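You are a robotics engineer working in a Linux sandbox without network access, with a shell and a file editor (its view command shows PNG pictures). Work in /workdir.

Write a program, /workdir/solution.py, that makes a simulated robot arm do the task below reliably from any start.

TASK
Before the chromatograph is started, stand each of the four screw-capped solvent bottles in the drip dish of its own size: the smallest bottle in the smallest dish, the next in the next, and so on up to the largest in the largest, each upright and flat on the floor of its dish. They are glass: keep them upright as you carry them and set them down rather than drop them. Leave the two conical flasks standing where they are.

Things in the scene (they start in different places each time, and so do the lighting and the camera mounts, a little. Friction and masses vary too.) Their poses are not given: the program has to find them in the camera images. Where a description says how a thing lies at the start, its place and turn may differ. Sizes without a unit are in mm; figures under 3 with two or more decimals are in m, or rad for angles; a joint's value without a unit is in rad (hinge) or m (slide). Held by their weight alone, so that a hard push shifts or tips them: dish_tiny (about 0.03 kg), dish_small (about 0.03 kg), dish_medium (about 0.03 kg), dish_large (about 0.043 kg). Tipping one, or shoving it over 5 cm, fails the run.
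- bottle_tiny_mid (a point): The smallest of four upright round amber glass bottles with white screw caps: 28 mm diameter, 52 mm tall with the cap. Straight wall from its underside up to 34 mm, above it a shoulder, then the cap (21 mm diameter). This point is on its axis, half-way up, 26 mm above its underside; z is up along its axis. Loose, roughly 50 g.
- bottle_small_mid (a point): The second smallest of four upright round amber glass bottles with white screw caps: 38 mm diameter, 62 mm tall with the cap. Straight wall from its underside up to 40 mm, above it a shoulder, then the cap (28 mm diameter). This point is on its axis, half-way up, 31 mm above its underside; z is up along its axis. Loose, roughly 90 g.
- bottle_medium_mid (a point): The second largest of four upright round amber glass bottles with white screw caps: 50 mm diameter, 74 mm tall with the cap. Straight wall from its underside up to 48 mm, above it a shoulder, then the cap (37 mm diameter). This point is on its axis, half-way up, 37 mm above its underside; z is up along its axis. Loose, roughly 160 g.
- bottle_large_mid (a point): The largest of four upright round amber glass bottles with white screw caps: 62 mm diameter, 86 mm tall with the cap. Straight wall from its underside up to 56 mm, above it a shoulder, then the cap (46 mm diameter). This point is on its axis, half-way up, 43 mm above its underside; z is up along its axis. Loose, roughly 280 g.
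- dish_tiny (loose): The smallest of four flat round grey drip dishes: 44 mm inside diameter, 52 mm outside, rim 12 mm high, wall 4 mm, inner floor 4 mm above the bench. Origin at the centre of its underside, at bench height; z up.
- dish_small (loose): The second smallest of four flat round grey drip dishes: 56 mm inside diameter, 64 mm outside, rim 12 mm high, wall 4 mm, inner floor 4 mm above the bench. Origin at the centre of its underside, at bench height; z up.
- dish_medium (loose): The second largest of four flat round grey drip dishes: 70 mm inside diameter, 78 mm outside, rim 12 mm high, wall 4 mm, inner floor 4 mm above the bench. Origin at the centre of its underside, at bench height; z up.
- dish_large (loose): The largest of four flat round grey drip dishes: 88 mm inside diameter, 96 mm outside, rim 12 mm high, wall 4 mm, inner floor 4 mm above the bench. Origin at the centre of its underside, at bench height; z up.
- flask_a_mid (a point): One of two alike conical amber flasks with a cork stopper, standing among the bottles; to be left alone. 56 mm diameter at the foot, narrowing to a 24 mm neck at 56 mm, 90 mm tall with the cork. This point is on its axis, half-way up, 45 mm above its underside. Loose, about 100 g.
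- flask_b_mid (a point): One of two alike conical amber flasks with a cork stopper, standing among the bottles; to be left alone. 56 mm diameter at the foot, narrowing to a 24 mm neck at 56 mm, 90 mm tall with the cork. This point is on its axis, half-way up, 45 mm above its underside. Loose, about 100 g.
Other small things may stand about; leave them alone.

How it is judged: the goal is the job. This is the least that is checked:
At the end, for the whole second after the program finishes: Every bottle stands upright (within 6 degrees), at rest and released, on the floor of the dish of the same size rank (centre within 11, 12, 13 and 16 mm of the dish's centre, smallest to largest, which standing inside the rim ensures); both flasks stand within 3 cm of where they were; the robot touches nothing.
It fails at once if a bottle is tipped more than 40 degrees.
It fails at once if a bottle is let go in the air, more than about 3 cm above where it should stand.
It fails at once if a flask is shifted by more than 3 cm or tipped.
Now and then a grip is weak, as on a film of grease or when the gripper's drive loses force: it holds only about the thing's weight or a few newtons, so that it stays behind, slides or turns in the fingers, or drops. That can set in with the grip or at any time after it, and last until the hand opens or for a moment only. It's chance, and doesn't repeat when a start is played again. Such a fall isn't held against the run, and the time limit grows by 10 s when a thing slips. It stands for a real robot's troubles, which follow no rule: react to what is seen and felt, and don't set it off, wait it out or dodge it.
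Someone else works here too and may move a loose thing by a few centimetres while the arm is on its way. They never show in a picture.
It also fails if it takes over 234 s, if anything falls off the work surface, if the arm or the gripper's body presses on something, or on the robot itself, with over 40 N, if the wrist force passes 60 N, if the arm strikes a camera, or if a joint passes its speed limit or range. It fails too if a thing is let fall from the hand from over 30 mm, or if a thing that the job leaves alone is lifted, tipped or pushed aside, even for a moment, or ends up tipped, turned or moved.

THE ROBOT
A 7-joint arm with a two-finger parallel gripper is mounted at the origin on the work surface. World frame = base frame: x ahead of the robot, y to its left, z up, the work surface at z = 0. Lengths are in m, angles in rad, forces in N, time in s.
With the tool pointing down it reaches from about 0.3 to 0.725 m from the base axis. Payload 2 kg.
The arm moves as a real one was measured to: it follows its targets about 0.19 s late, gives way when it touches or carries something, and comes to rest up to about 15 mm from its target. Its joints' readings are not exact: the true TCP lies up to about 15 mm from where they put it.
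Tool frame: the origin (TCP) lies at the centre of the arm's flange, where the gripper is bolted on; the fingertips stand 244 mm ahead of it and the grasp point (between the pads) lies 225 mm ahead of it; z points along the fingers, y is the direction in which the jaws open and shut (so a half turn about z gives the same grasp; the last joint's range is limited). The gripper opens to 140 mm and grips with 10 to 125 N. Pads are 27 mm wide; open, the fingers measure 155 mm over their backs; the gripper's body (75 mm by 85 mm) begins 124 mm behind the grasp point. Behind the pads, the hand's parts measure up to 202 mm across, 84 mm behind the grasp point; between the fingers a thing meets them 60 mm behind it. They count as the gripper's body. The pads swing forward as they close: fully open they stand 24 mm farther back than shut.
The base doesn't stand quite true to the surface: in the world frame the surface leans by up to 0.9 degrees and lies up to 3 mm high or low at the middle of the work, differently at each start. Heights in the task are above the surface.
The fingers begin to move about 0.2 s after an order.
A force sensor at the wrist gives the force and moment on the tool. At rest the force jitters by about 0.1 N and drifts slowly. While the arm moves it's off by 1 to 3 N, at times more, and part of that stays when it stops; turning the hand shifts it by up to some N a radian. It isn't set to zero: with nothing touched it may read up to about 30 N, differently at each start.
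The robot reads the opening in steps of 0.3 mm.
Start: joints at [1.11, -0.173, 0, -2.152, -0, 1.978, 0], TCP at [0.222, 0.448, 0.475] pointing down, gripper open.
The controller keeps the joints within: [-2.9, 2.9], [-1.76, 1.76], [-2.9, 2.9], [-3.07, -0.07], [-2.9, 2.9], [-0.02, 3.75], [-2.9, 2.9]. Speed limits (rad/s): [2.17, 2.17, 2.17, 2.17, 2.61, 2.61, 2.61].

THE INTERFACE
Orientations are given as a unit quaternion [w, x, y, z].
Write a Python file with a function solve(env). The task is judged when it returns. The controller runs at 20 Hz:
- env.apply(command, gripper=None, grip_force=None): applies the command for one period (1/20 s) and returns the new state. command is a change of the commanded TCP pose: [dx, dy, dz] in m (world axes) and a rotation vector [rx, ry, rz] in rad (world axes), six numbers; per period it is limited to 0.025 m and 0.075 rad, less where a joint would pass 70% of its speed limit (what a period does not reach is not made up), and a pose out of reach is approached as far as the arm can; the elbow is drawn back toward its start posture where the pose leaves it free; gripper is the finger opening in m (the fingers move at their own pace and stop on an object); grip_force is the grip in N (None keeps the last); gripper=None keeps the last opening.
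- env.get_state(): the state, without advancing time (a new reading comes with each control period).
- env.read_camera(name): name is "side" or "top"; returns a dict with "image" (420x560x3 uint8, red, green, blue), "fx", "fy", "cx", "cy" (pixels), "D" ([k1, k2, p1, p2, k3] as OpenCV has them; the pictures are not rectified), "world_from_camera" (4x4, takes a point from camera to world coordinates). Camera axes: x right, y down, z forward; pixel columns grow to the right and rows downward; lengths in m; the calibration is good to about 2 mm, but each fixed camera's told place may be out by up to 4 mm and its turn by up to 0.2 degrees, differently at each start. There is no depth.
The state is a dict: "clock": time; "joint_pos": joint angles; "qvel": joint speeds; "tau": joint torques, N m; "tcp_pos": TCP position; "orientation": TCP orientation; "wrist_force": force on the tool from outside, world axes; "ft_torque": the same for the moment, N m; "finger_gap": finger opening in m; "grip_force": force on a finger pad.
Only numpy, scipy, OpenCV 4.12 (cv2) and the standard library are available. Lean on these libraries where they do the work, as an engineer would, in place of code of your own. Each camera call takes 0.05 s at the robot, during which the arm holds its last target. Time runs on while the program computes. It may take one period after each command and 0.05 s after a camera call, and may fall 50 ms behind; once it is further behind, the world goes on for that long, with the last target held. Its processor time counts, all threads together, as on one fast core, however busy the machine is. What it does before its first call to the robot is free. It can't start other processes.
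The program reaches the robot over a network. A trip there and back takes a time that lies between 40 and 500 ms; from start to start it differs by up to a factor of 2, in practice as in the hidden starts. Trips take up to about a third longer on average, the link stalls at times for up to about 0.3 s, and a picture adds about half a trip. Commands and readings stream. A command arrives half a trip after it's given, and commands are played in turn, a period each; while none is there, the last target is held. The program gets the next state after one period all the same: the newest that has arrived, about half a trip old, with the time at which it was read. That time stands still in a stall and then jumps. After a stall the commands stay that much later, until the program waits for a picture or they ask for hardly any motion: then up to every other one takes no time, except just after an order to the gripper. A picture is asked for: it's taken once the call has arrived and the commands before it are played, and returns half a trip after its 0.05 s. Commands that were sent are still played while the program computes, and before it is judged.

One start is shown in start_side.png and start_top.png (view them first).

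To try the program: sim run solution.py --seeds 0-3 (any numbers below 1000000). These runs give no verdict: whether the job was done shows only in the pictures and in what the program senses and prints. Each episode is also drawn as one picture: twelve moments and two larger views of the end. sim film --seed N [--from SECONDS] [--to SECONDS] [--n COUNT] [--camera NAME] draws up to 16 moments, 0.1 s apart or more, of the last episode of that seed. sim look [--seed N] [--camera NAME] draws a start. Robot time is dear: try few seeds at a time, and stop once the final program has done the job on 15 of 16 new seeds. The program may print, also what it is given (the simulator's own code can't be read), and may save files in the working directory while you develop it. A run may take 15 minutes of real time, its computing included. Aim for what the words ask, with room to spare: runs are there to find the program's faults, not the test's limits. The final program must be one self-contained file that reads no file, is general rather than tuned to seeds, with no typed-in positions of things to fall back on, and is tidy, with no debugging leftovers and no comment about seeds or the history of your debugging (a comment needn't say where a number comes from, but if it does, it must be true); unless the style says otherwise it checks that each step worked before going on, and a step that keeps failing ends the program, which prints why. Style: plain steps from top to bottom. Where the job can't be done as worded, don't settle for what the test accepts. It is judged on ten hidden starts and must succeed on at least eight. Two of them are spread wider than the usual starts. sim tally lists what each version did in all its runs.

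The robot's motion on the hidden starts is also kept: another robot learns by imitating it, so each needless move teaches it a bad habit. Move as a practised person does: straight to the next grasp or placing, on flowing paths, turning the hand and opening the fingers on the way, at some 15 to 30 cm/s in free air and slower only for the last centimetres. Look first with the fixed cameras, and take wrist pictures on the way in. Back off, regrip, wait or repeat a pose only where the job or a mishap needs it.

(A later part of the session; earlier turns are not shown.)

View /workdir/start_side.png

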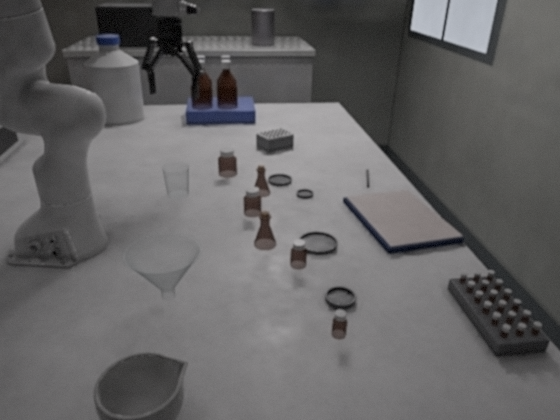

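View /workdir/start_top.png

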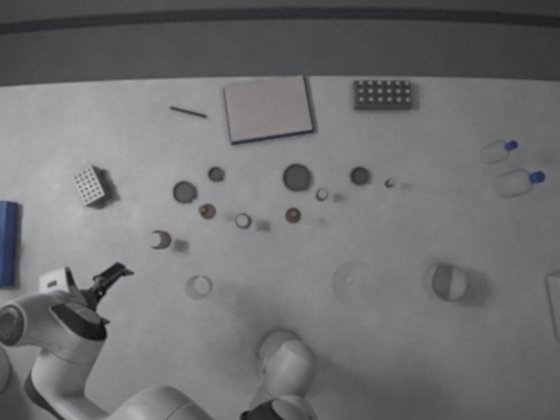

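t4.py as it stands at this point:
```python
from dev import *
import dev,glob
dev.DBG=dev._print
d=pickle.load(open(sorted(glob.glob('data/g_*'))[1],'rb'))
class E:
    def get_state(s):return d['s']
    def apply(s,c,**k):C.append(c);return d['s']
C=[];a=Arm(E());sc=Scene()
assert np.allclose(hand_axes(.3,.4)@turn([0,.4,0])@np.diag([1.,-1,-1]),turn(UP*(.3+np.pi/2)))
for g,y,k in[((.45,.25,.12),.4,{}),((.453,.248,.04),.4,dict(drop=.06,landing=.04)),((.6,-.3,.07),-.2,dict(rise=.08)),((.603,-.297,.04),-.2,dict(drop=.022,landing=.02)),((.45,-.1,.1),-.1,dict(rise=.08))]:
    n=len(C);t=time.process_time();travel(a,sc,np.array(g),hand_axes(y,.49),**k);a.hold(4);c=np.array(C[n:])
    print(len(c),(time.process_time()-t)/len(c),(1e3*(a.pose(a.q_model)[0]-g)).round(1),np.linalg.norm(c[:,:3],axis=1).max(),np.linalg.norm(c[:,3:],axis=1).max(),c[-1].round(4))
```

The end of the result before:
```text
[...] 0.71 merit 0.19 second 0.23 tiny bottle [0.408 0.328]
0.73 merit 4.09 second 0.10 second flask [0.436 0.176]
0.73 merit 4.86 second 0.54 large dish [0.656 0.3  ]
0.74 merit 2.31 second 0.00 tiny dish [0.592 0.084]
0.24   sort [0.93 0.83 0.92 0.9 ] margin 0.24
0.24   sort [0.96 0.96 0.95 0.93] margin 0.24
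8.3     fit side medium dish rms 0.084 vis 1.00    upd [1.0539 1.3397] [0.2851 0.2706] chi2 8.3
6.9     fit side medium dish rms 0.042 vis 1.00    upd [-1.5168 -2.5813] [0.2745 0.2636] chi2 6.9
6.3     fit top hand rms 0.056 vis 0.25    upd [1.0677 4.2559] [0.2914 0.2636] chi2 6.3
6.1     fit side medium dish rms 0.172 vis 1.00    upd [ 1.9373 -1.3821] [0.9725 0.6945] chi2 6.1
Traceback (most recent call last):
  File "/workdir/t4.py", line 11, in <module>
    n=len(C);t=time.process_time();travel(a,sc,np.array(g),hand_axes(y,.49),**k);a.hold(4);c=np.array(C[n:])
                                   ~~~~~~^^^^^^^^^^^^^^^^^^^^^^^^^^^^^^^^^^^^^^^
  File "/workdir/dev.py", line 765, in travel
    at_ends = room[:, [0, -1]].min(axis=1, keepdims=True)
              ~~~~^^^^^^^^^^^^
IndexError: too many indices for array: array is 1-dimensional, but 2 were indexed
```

```bash
cd /workdir; sed -i 's/sc=Scene()/sc=Scene();sc.put("first flask",np.array([.5,0.05]))/' t4.py; OMP_NUM_THREADS=1 python3 t4.py
```

```text
  travel t=0.0 [0.45 0.25 0.12] yaw 23 extra [0. 0.] lack -0.162 room 0.187
!! 43 0.0012588193488372087 [-2.1  1.2  0.8] 0.010807058669763583 0.04440778132915052 [ 0.0004 -0.0004 -0.0001 -0.0003 -0.0005  0.0002]
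43 0.0012588193488372087 [-2.1  1.2  0.8] 0.010807058669763583 0.04440778132915052 [ 0.0004 -0.0004 -0.0001 -0.0003 -0.0005  0.0002]
  travel t=0.0 [0.453 0.248 0.04 ] yaw 23 extra [0. 0.] lack -0.159 room 0.184
!! 22 0.0014077130909090907 [0.  0.  0.7] 0.009230785209460263 0.005010932741716652 [-0.0001 -0.     -0.0001  0.0004 -0.0001  0.0002]
22 0.0014077130909090907 [0.  0.  0.7] 0.009230785209460263 0.005010932741716652 [-0.0001 -0.     -0.0001  0.0004 -0.0001  0.0002]
  travel t=0.0 [ 0.6  -0.3   0.07] yaw -11 extra [0. 0.] lack -0.024 room 0.049
!! 62 0.001141164403225805 [ 0.3 -0.1  0.7] 0.015046777157149808 0.026216717254816627 [-0.0008 -0.      0.0007  0.0014  0.0004 -0.0044]
62 0.001141164403225805 [ 0.3 -0.1  0.7] 0.015046777157149808 0.026216717254816627 [-0.0008 -0.      0.0007  0.0014  0.0004 -0.0044]
  travel t=0.0 [ 0.603 -0.297  0.04 ] yaw -11 extra [0. 0.] lack -0.190 room 0.215
!! 18 0.0012340565555555541 [-0.6  1.   0.6] 0.0042791920321703985 0.009878835231144767 [-0.0001  0.0001  0.0001 -0.0009  0.0015 -0.0003]
18 0.0012340565555555541 [-0.6  1.   0.6] 0.0042791920321703985 0.009878835231144767 [-0.0001  0.0001  0.0001 -0.0009  0.0015 -0.0003]
  travel t=0.0 [ 0.45 -0.1   0.1 ] yaw -6 extra [0. 0.] lack -0.070 room 0.095
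!! 39 0.0012521860512820498 [-0.3 -0.6  0.3] 0.01470552139440888 0.013075959953761051 [ 0.0003  0.0005 -0.0003 -0.0011  0.0004  0.0005]
39 0.0012521860512820498 [-0.3 -0.6  0.3] 0.01470552139440888 0.013075959953761051 [ 0.0003  0.0005 -0.0003 -0.0011  0.0004  0.0005]
```

```bash
cd /workdir; sim run dev.py --seeds 0-1; cat $(ls -t runs/*.txt | head -1) | grep -v find | tail -n +28
```

```text
seed 0: ran (50.46 s, 2.74 s of it while the program computed)
  peaks (forces smoothed over 0.04 s; joint_speed as a share of its limit): {'wrist_N': 7.12, 'joint_speed': 0.47}
  printed:
    All four bottles stand in their dishes.
    runs/7251540606 16 pictures
      down tiny bottle [-0.4 -0.1  0.7] gap 25.0 force 41.2
      down medium bottle [-0.5 -1.3  1.9] gap 47.7 force 39.9
      down large bottle [-2.8 -0.5 -0.5] gap 60.0 force 40.5
      down small bottle [-0.8  2.3  0.4] gap 35.4 force 40.2
      seated? large bottle 2.9
      seated? medium bottle 0.3
      seated? small bottle 2.9
      seated? tiny bottle 1.2
seed 1: ran (50.73 s, 2.38 s of it while the program computed)
  peaks (forces smoothed over 0.04 s; joint_speed as a share of its limit): {'wrist_N': 6.62, 'joint_speed': 0.32}
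  printed:
    All four bottles stand in their dishes.
    runs/7258001019 15 pictures
      down medium bottle [-0.2  0.6  1.1] gap 47.4 force 40.6
      down small bottle [ 0.7 -0.6 -2.7] gap 35.1 force 40.7
      down large bottle [-0.2  2.3  2.4] gap 59.7 force 45.1
      down tiny bottle [-0.6 -0.6  1.1] gap 25.0 force 41.3
      seated? large bottle 3.2
      seated? medium bottle 1.4
      seated? small bottle 2.4
      seated? tiny bottle 6.6
seed 0 drawn, picture: /workdir/pics/film_27_0.png
seed 1 drawn, picture: /workdir/pics/film_27_1.png
2 run
    fit side second flask rms 0.063 vis 1.00    upd [0.0322 0.412 ] [1.0045 1.0137] chi2 0.1
    fit top hand rms 0.067 vis 0.21    upd [0.8176 3.0057] [0.3078 0.2727] chi2 3.3
PICK medium bottle lean 28
  travel t=1.3 [0.49  0.45  0.111] yaw 34 extra [0. 0.] lack -0.005 room 0.026
 look side medium bottle t=5.53
    fit side hand rms 0.070 vis 0.45    upd [-0.5694  0.7627] [0.2729 0.3479] chi2 0.6
    fit side medium bottle rms 0.157 vis 1.00    upd [-0.0727 -0.3696] [0.4461 0.45  ] chi2 0.5
  doubt 3.0
  rest: off [-2.1  0.3 -2.4] sag [-0.  -1.5 -1.6  3.3  5.8 -9.2]
  travel t=5.5 [0.49  0.45  0.037] yaw 34 extra [0. 0.] lack -0.004 room 0.020
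  gripped t=7.60 gap 47.4 force 40.5
  rest: off [ 1.1 -0.   2.7] sag [ 1.1 -1.7  1.2  2.8  2.6  0. ]
  pinch-foot [ 1.2  0.2 38.6]
    upd [0. 0. 0.] [0.001 0.001 0.001] chi2 0.0
  travel t=7.6 [ 0.639 -0.182  0.066] yaw -6 extra [0.  0.1] lack -0.005 room 0.033
 look side medium dish t=12.12
    fit side hand rms 0.089 vis 0.65    upd [-0.5638  0.3388] [0.2536 0.3105] chi2 0.3
  held near q 0.90 m 5.44 [5.66, 3.72, 5.65] [0.013 0.    0.002]
    fit side medium dish rms 0.073 vis 0.64    upd [ 0.2046 -0.1532] [0.2886 0.2869] chi2 0.5
    fit side medium bottle rms 0.052 vis 0.70    upd [-0.9479  0.5814] [0.2929 0.2915] chi2 2.6
  doubt 3.3
 look top medium dish t=13.03
    hidden top hand
  held near q 0.95 m 7.24 [7.24, 6.6, 6.59, 5.05, 5.54, 3.72, 4.46] [-0.  0. -0.]
    hidden top medium dish
    hidden top medium bottle
  doubt 3.3
  rest: off [-3.5  2.  -5.6] sag [-1.1 -0.4 -6.4 -1.1  5.8  0.6]
  travel t=13.0 [ 0.64  -0.183  0.037] yaw -6 extra [0. 0.] lack -0.005 room 0.045
  touch t=14.67 push 2.5 held_up 5.2
  down medium bottle [-0.2  0.6  1.1] gap 47.4 force 40.6
    upd [-0.0011] [0.001] chi2 0.2
PICK small bottle lean 28
  travel t=14.9 [0.559 0.004 0.096] yaw 0 extra [0. 0.] lack -0.005 room 0.014
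 look side small bottle t=17.52
    fit side hand rms 0.075 vis 0.67    upd [0.026  0.3019] [0.2531 0.2763] chi2 0.1
    fit side small bottle rms 0.064 vis 0.77    upd [ 0.0801 -0.4171] [0.2943 0.3113] chi2 1.4
  doubt 2.8
  rest: off [ 1.2 -1.4  8.2] sag [-0.1  0.8  1.2  1.2 -0.9  2.7]
  travel t=17.5 [0.559 0.004 0.032] yaw 0 extra [0. 0.] lack -0.005 room 0.021
  gripped t=19.59 gap 35.1 force 40.6
  rest: off [ 0.7 -0.5 -1.3] sag [ 0.7  0.1  0.1 -0.1 -1.   2.3]
  pinch-foot [ 0.8 -0.3 31.5]
    upd [0. 0. 0.] [0.001 0.001 0.001] chi2 0.0
  travel t=19.6 [0.534 0.19  0.061] yaw 16 extra [0.   0.02] lack -0.005 room 0.039
 look side small dish t=22.18
    fit side hand rms 0.105 vis 0.53    upd [-0.2034  0.3019] [0.2652 0.3385] chi2 0.3
  held near q 0.88 m 2.52 [2.57, 2.31, 2.48] [ 0.006  0.    -0.001]
    fit side small dish rms 0.089 vis 0.81    upd [0.5511 0.4036] [0.3316 0.3657] chi2 3.0
    fit side small bottle rms 0.073 vis 0.58    upd [-0.8372  1.2797] [0.4255 0.4485] chi2 4.9
  doubt 2.5
 look top small dish t=23.06
    fit top hand rms 0.070 vis 0.31    upd [-0.7342 -0.489 ] [0.3419 0.2726] chi2 2.7
  held near q 0.90 m 2.90 [2.9, 2.93, 2.82, 2.52, 2.61, 1.98, 2.44] [-0.  0. -0.]
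    fit top small dish rms 0.097 vis 0.26    upd [ 0.3398 -0.4046] [0.38   0.3733] chi2 1.6
    hidden top small bottle
  doubt 2.2
  rest: off [-1.6 -1.1 -2.2] sag [ 0.1 -0.6 -2.   1.8  2.7 -2.6]
  travel t=23.1 [0.536 0.19  0.032] yaw 16 extra [0. 0.] lack -0.005 room 0.033
  touch t=24.62 push 1.4 held_up 1.3
  touch t=26.07 push 2.7 held_up 6.4
  down small bottle [ 0.7 -0.6 -2.7] gap 35.1 force 40.7
    upd [0.0027] [0.001] chi2 2.6
PICK large bottle lean 28
  travel t=26.3 [ 0.439 -0.053  0.122] yaw -3 extra [0. 0.] lack -0.003 room 0.011
 look side large bottle t=29.12
    fit side hand rms 0.062 vis 0.61    upd [-0.2744  0.596 ] [0.2512 0.2584] chi2 0.6
    fit side large bottle rms 0.063 vis 1.00    upd [ 0.0817 -0.215 ] [0.2801 0.2838] chi2 0.4
  doubt 2.2
  rest: off [-1.6  2.3  4.3] sag [-0.7 -0.6  2.3  2.9 -5.6 -4.3]
  travel t=29.1 [ 0.439 -0.053  0.04 ] yaw -3 extra [0. 0.] lack -0.005 room 0.021
  gripped t=31.35 gap 60.0 force 41.3
  rest: off [ 1.5  0.2 -3.1] sag [ 1.2  0.1 -1.4  0.1 -0.3  3.2]
  pinch-foot [ 1.5  0.4 35.9]
    upd [0. 0. 0.] [0.001 0.001 0.001] chi2 0.0
  travel t=31.4 [ 0.497 -0.378  0.066] yaw -15 extra [0.04 0.  ] lack -0.004 room 0.029
 look side large dish t=34.46
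    fit side hand rms 0.089 vis 0.66    upd [-1.2131  0.6301] [0.2527 0.2781] chi2 1.4
  held near q 0.87 m 4.75 [4.75, 2.09, 3.99] [0.001 0.    0.002]
    fit side large dish rms 0.075 vis 0.56    upd [0.0822 0.116 ] [0.2748 0.275 ] chi2 0.1
    fit side large bottle rms 0.055 vis 0.66    upd [-0.2894  1.0045] [0.2809 0.2843] chi2 1.5
  doubt 2.5
 look top large dish t=35.33
    hidden top hand
  held near q 0.94 m 7.35 [7.35, 5.89, 6.03, 3.91, 4.54, 1.69, 3.41] [-0. -0. -0.]
    hidden top large dish
    hidden top large bottle
  doubt 2.5
  rest: off [-2.5  1.3 -7. ] sag [-1.6  0.4 -8.5  2.6  5.1 -3.9]
  travel t=35.3 [ 0.498 -0.378  0.036] yaw -15 extra [0. 0.] lack -0.005 room 0.089
  touch t=36.88 push 1.9 held_up 6.6
  down large bottle [-0.2  2.3  2.4] gap 59.7 force 45.1
    upd [-0.0024] [0.001] chi2 1.5
PICK tiny bottle lean 28
  travel t=37.1 [ 0.533 -0.137  0.087] yaw -6 extra [0. 0.] lack -0.005 room 0.013
 look side tiny bottle t=39.85
    fit side hand rms 0.067 vis 0.60    upd [-0.1378  0.0926] [0.252  0.2813] chi2 0.0
    fit side tiny bottle rms 0.071 vis 1.00    upd [ 0.1007 -0.3658] [0.3196 0.3477] chi2 0.9
  doubt 2.3
  rest: off [ 2.2 -1.9  8.4] sag [ 0.   0.9 -0.  -0.7  2.   1.6]
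  travel t=39.9 [ 0.533 -0.137  0.03 ] yaw -6 extra [0. 0.] lack -0.004 room 0.021
  gripped t=41.99 gap 25.0 force 41.2
  rest: off [-0.5 -0.8 -0.1] sag [-0.2  0.   0.   1.7  2.   1.6]
  pinch-foot [-0.4 -0.7 30.1]
    upd [0. 0. 0.] [0.001 0.001 0.001] chi2 0.0
  travel t=42.0 [0.593 0.082 0.058] yaw 6 extra [0. 0.] lack -0.005 room 0.050
 look side tiny dish t=44.61
    fit side hand rms 0.094 vis 0.69    upd [ 0.3328 -0.8725] [0.2567 0.3354] chi2 1.7
  held near q 0.88 m 1.61 [1.66, 1.32, 1.56] [ 0.008  0.    -0.002]
    fit side tiny dish rms 0.076 vis 0.86    upd [ 0.4719 -0.1822] [0.3194 0.309 ] chi2 1.7
    fit side tiny bottle rms 0.072 vis 0.60    upd [-0.8856  0.3045] [0.3513 0.5347] chi2 2.2
  doubt 2.5
 look top tiny dish t=45.48
    fit top hand rms 0.076 vis 0.26    upd [0. 0.] [0.3747 0.2944] chi2 0.0
  held near q 0.90 m 1.74 [1.74, 1.67, 1.6, 1.41, 1.55, 1.07, 1.47] [-0.  0.  0.]
    fit top tiny dish rms 0.069 vis 0.28    upd [ 0.0907 -0.4817] [0.3455 0.3599] chi2 1.6
    hidden top tiny bottle
  doubt 2.3
  rest: off [ 1.3 -1.  -2.9] sag [ 0.  -0.2 -1.7 -0.1  1.8 -2. ]
  travel t=45.5 [0.594 0.081 0.029] yaw 6 extra [0. 0.] lack -0.005 room 0.040
  touch t=46.99 push 1.7 held_up 5.2
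  down tiny bottle [-0.6 -0.6  1.1] gap 25.0 force 41.3
    upd [-0.0011] [0.001] chi2 0.4
  travel t=47.2 [0.593 0.083 0.114] yaw 6 extra [0. 0.] lack -0.005 room 0.012
 look side tiny bottle t=49.07
    fit side hand rms 0.079 vis 0.65    upd [ 0.3864 -0.331 ] [0.2541 0.2883] chi2 0.6
    fit side tiny bottle rms 0.058 vis 0.63    upd [0.3619 1.8547] [0.3086 0.4291] chi2 6.6
  doubt 2.6
  rest: off [1.3 0.2 4.9] sag [ 0.9 -0.2  5.1  2.5 -4.9 -4.6]
  seated? large bottle 3.2
  seated? medium bottle 1.4
  seated? small bottle 2.4
  seated? tiny bottle 6.6
!! All four bottles stand in their dishes.
```

View /workdir/pics/film_27_1.png

```bash
cd /workdir; cat > rv.py <<'E'
import sys;from dev import *
import dev
def load(fn):
    R,S=pickle.load(open('runs/%s.pkl'%fn,'rb'));o=[]
    for c,s,st,d,n in S:
        sc=Scene();sc.__dict__.update(d);o.append(Picture(sc,c,s,st))
    return R,o
if __name__=='__main__':
  R,P=load(sys.argv[1]);O=[];inv=np.linalg.inv(TO_COLOUR)
  for i,p in enumerate(P):
    if i<2 or (len(sys.argv)>2 and str(i) not in sys.argv[2:]):continue
    u,v=p.project(transform(true_tool(p.scene.x,p.q),PINCH)).astype(int);box=np.s_[v-30:v+50,u-35:u+35]
    b=p.scene.backdrop[p.camera][0].copy()
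    for n in [*sorted(p.scene.standing,key=lambda n:(n not in DISHES,-p.scene.foot(n)[1])),p.scene.held,'hand']:
        if n:w,L,c=p.draw(p.shape(n));b[w]=b[w]*(1-L.sum(2)[...,None])+L@c
    f=lambda a:cv2.resize(((a[box]@inv.T)[...,::-1]*190).clip(0,255).astype('u1'),(280,320),interpolation=2)
    O.append(cv2.putText(np.hstack([f(p.colour),f(b)]),str(i),(0,20),0,.7,(0,0,255)))
  O+=[0*O[0]]*(-len(O)%3)
  cv2.imwrite('s.png',np.vstack([np.hstack(O[k:k+3]) for k in range(0,len(O),3)]))
E
python3 rv.py 7258001019; cat > tr.py <<'E'
import sys;from dev import *
from builtins import print
np.set_printoptions(precision=1,suppress=True,linewidth=200)
R,S=pickle.load(open('runs/%s.pkl'%sys.argv[1],'rb'))
for s,f,p,qm in R[::int(sys.argv[4]) if len(sys.argv)>4 else 2]:
    if float(sys.argv[2])<s['clock']<float(sys.argv[3]):print('%.2f'%s['clock'],1e3*p,1e3*Arm.pose(qm)[0],1e3*Arm.pose(s['joint_pos'])[0],s['wrist_force'],'%.1f %.1f'%(1e3*s['finger_gap'],s['grip_force']))
E
python3 tr.py 7258001019 45 49
```

View /workdir/s.png

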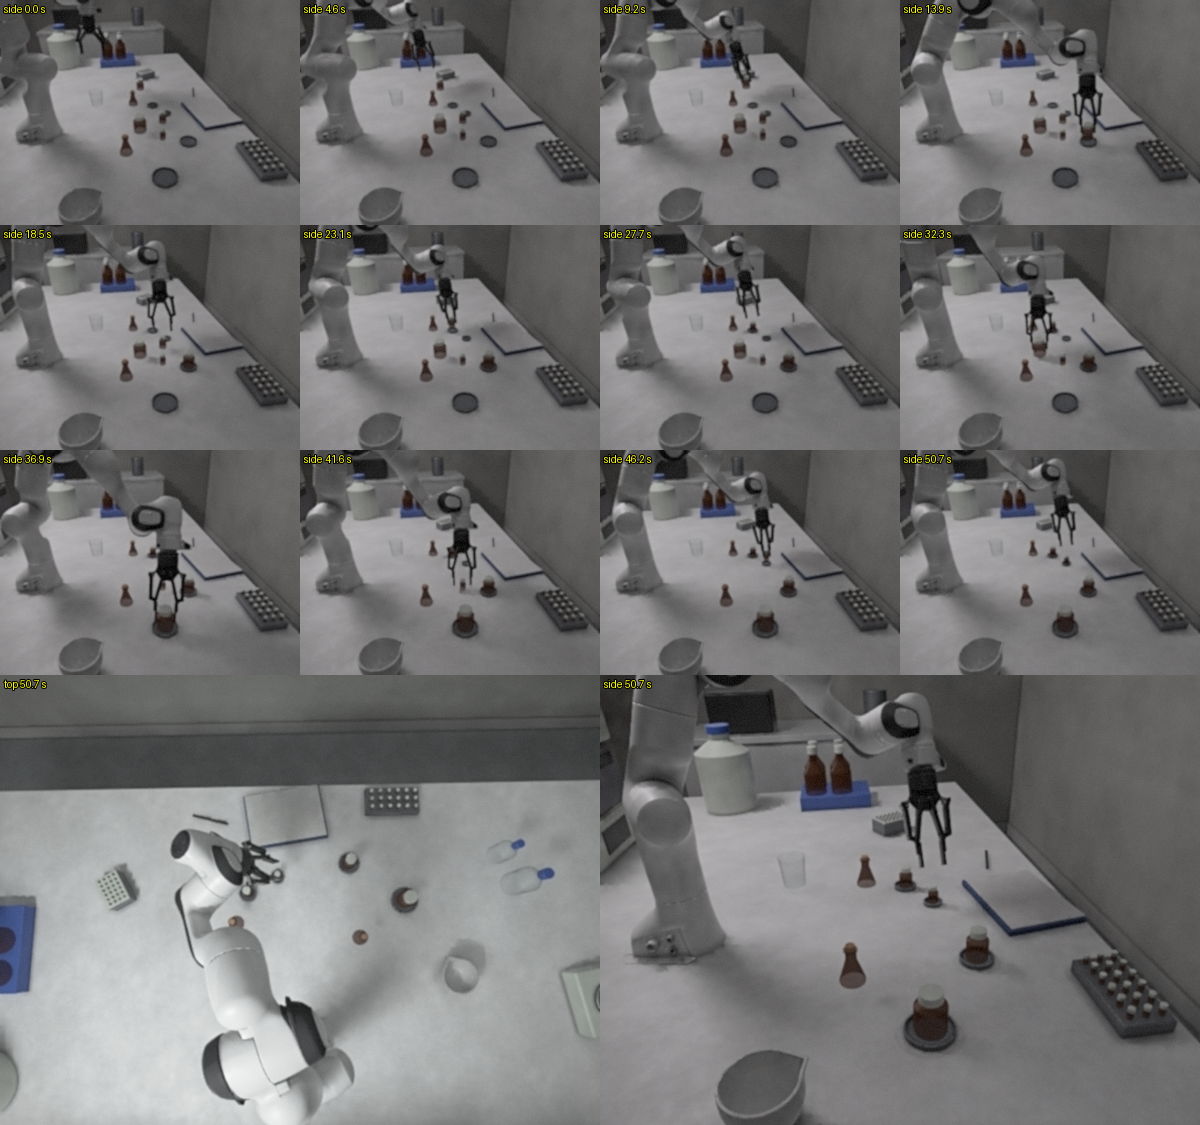

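```text
45.69 [600.8  78.3  62.2] [601.8  78.   63. ] [601.9  77.5  61.3] [  2.8 -11.6  -6.7] 25.0 41.2
45.79 [601.3  77.8  58.4] [601.2  77.7  61.6] [601.9  77.5  61.3] [  3.  -11.5  -6.8] 25.0 41.2
45.89 [601.8  77.4  50.1] [602.3  77.3  55.9] [601.9  77.5  61.3] [  2.7 -11.6  -6.8] 25.0 41.2
45.98 [601.8  77.4  42.8] [602.   77.3  48.9] [601.9  77.5  61.3] [  2.9 -11.5  -6.5] 25.0 41.2
46.09 [601.8  77.4  37.9] [601.5  77.4  43.5] [601.9  77.5  61.3] [  2.7 -11.6  -6.6] 25.0 41.2
46.17 [601.8  77.4  34.7] [601.2  77.8  39.4] [601.9  77.5  61.3] [  2.7 -11.5  -6.8] 25.0 41.2
46.27 [601.8  77.4  33.1] [601.2  77.8  36.8] [601.9  77.5  61.3] [  2.8 -11.5  -6.7] 25.0 41.2
46.39 [601.8  77.4  33. ] [601.3  77.6  35.7] [601.9  77.2  61.2] [  2.3 -11.1  -6.3] 25.0 41.2
46.48 [601.8  77.4  33. ] [601.5  77.6  35.2] [602.6  77.   59.8] [  2.8 -10.9  -4.8] 25.0 41.2
46.58 [601.8  77.4  33. ] [601.7  77.6  34.9] [602.9  76.9  53.9] [  1.7 -11.4  -6.1] 25.0 41.2
46.69 [601.8  77.4  33. ] [601.8  77.6  34.7] [601.9  76.6  46.2] [  3.4 -11.3  -7. ] 25.0 41.2
46.78 [601.8  77.4  33. ] [601.9  77.6  34.7] [601.1  76.6  40.7] [  3.1 -12.4  -6.9] 25.0 41.2
46.88 [601.8  77.4  33. ] [601.9  77.6  34.6] [601.2  76.7  38.1] [  3.4 -11.4  -4.7] 25.0 41.2
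46.99 [601.8  77.4  33. ] [601.8  77.6  34.6] [601.6  76.7  38.1] [  2.8 -11.3  -4.9] 25.0 41.3
47.09 [601.8  77.4  33. ] [601.8  77.6  34.6] [601.8  76.7  38.1] [  2.9 -11.3  -4.8] 25.0 41.3
47.19 [601.8  77.4  33. ] [601.8  77.6  34.6] [601.9  76.6  38.1] [  2.5 -11.2  -4.6] 25.0 41.4
47.28 [601.8  77.4  33.3] [601.7  77.5  34.6] [602.1  76.6  38.1] [  2.4 -11.   -4.5] 25.0 41.4
47.39 [601.7  77.4  37.1] [602.   77.5  35.8] [602.2  76.6  38.2] [  2.5 -11.5  -4.9] 25.0 41.4
47.49 [601.4  77.6  47.6] [601.1  77.2  44.3] [602.3  76.6  38.2] [  2.5 -11.5  -4.4] 25.0 41.4
47.58 [601.   77.9  65.1] [600.4  77.3  58.1] [602.3  76.6  38.2] [  2.3 -11.7  -4.7] 25.0 41.4
47.69 [600.4  78.3  86.6] [600.8  77.9  77. ] [602.3  76.6  38.2] [  2.4 -11.6  -4.6] 25.0 41.4
47.77 [600.   78.6 104.1] [601.   78.6  94.5] [602.4  76.8  37.8] [  2.6 -10.7  -5.3] 38.9 0.0
47.89 [599.7  78.8 114.6] [600.7  79.1 107. ] [602.3  76.8  36.8] [  3.1 -11.   -5.5] 52.1 0.0
47.97 [599.6  78.8 118.4] [600.3  79.2 113.9] [602.   76.6  36.7] [  3.  -11.4  -5.8] 52.1 0.0
48.08 [599.6  78.8 118.7] [600.1  79.3 116.8] [601.9  76.7  38.6] [  3.9 -12.2  -6.2] 52.1 0.0
48.18 [599.6  78.8 118.7] [600.   79.3 118. ] [600.9  76.2  45.8] [  4.  -11.5  -7.7] 52.1 0.0
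```

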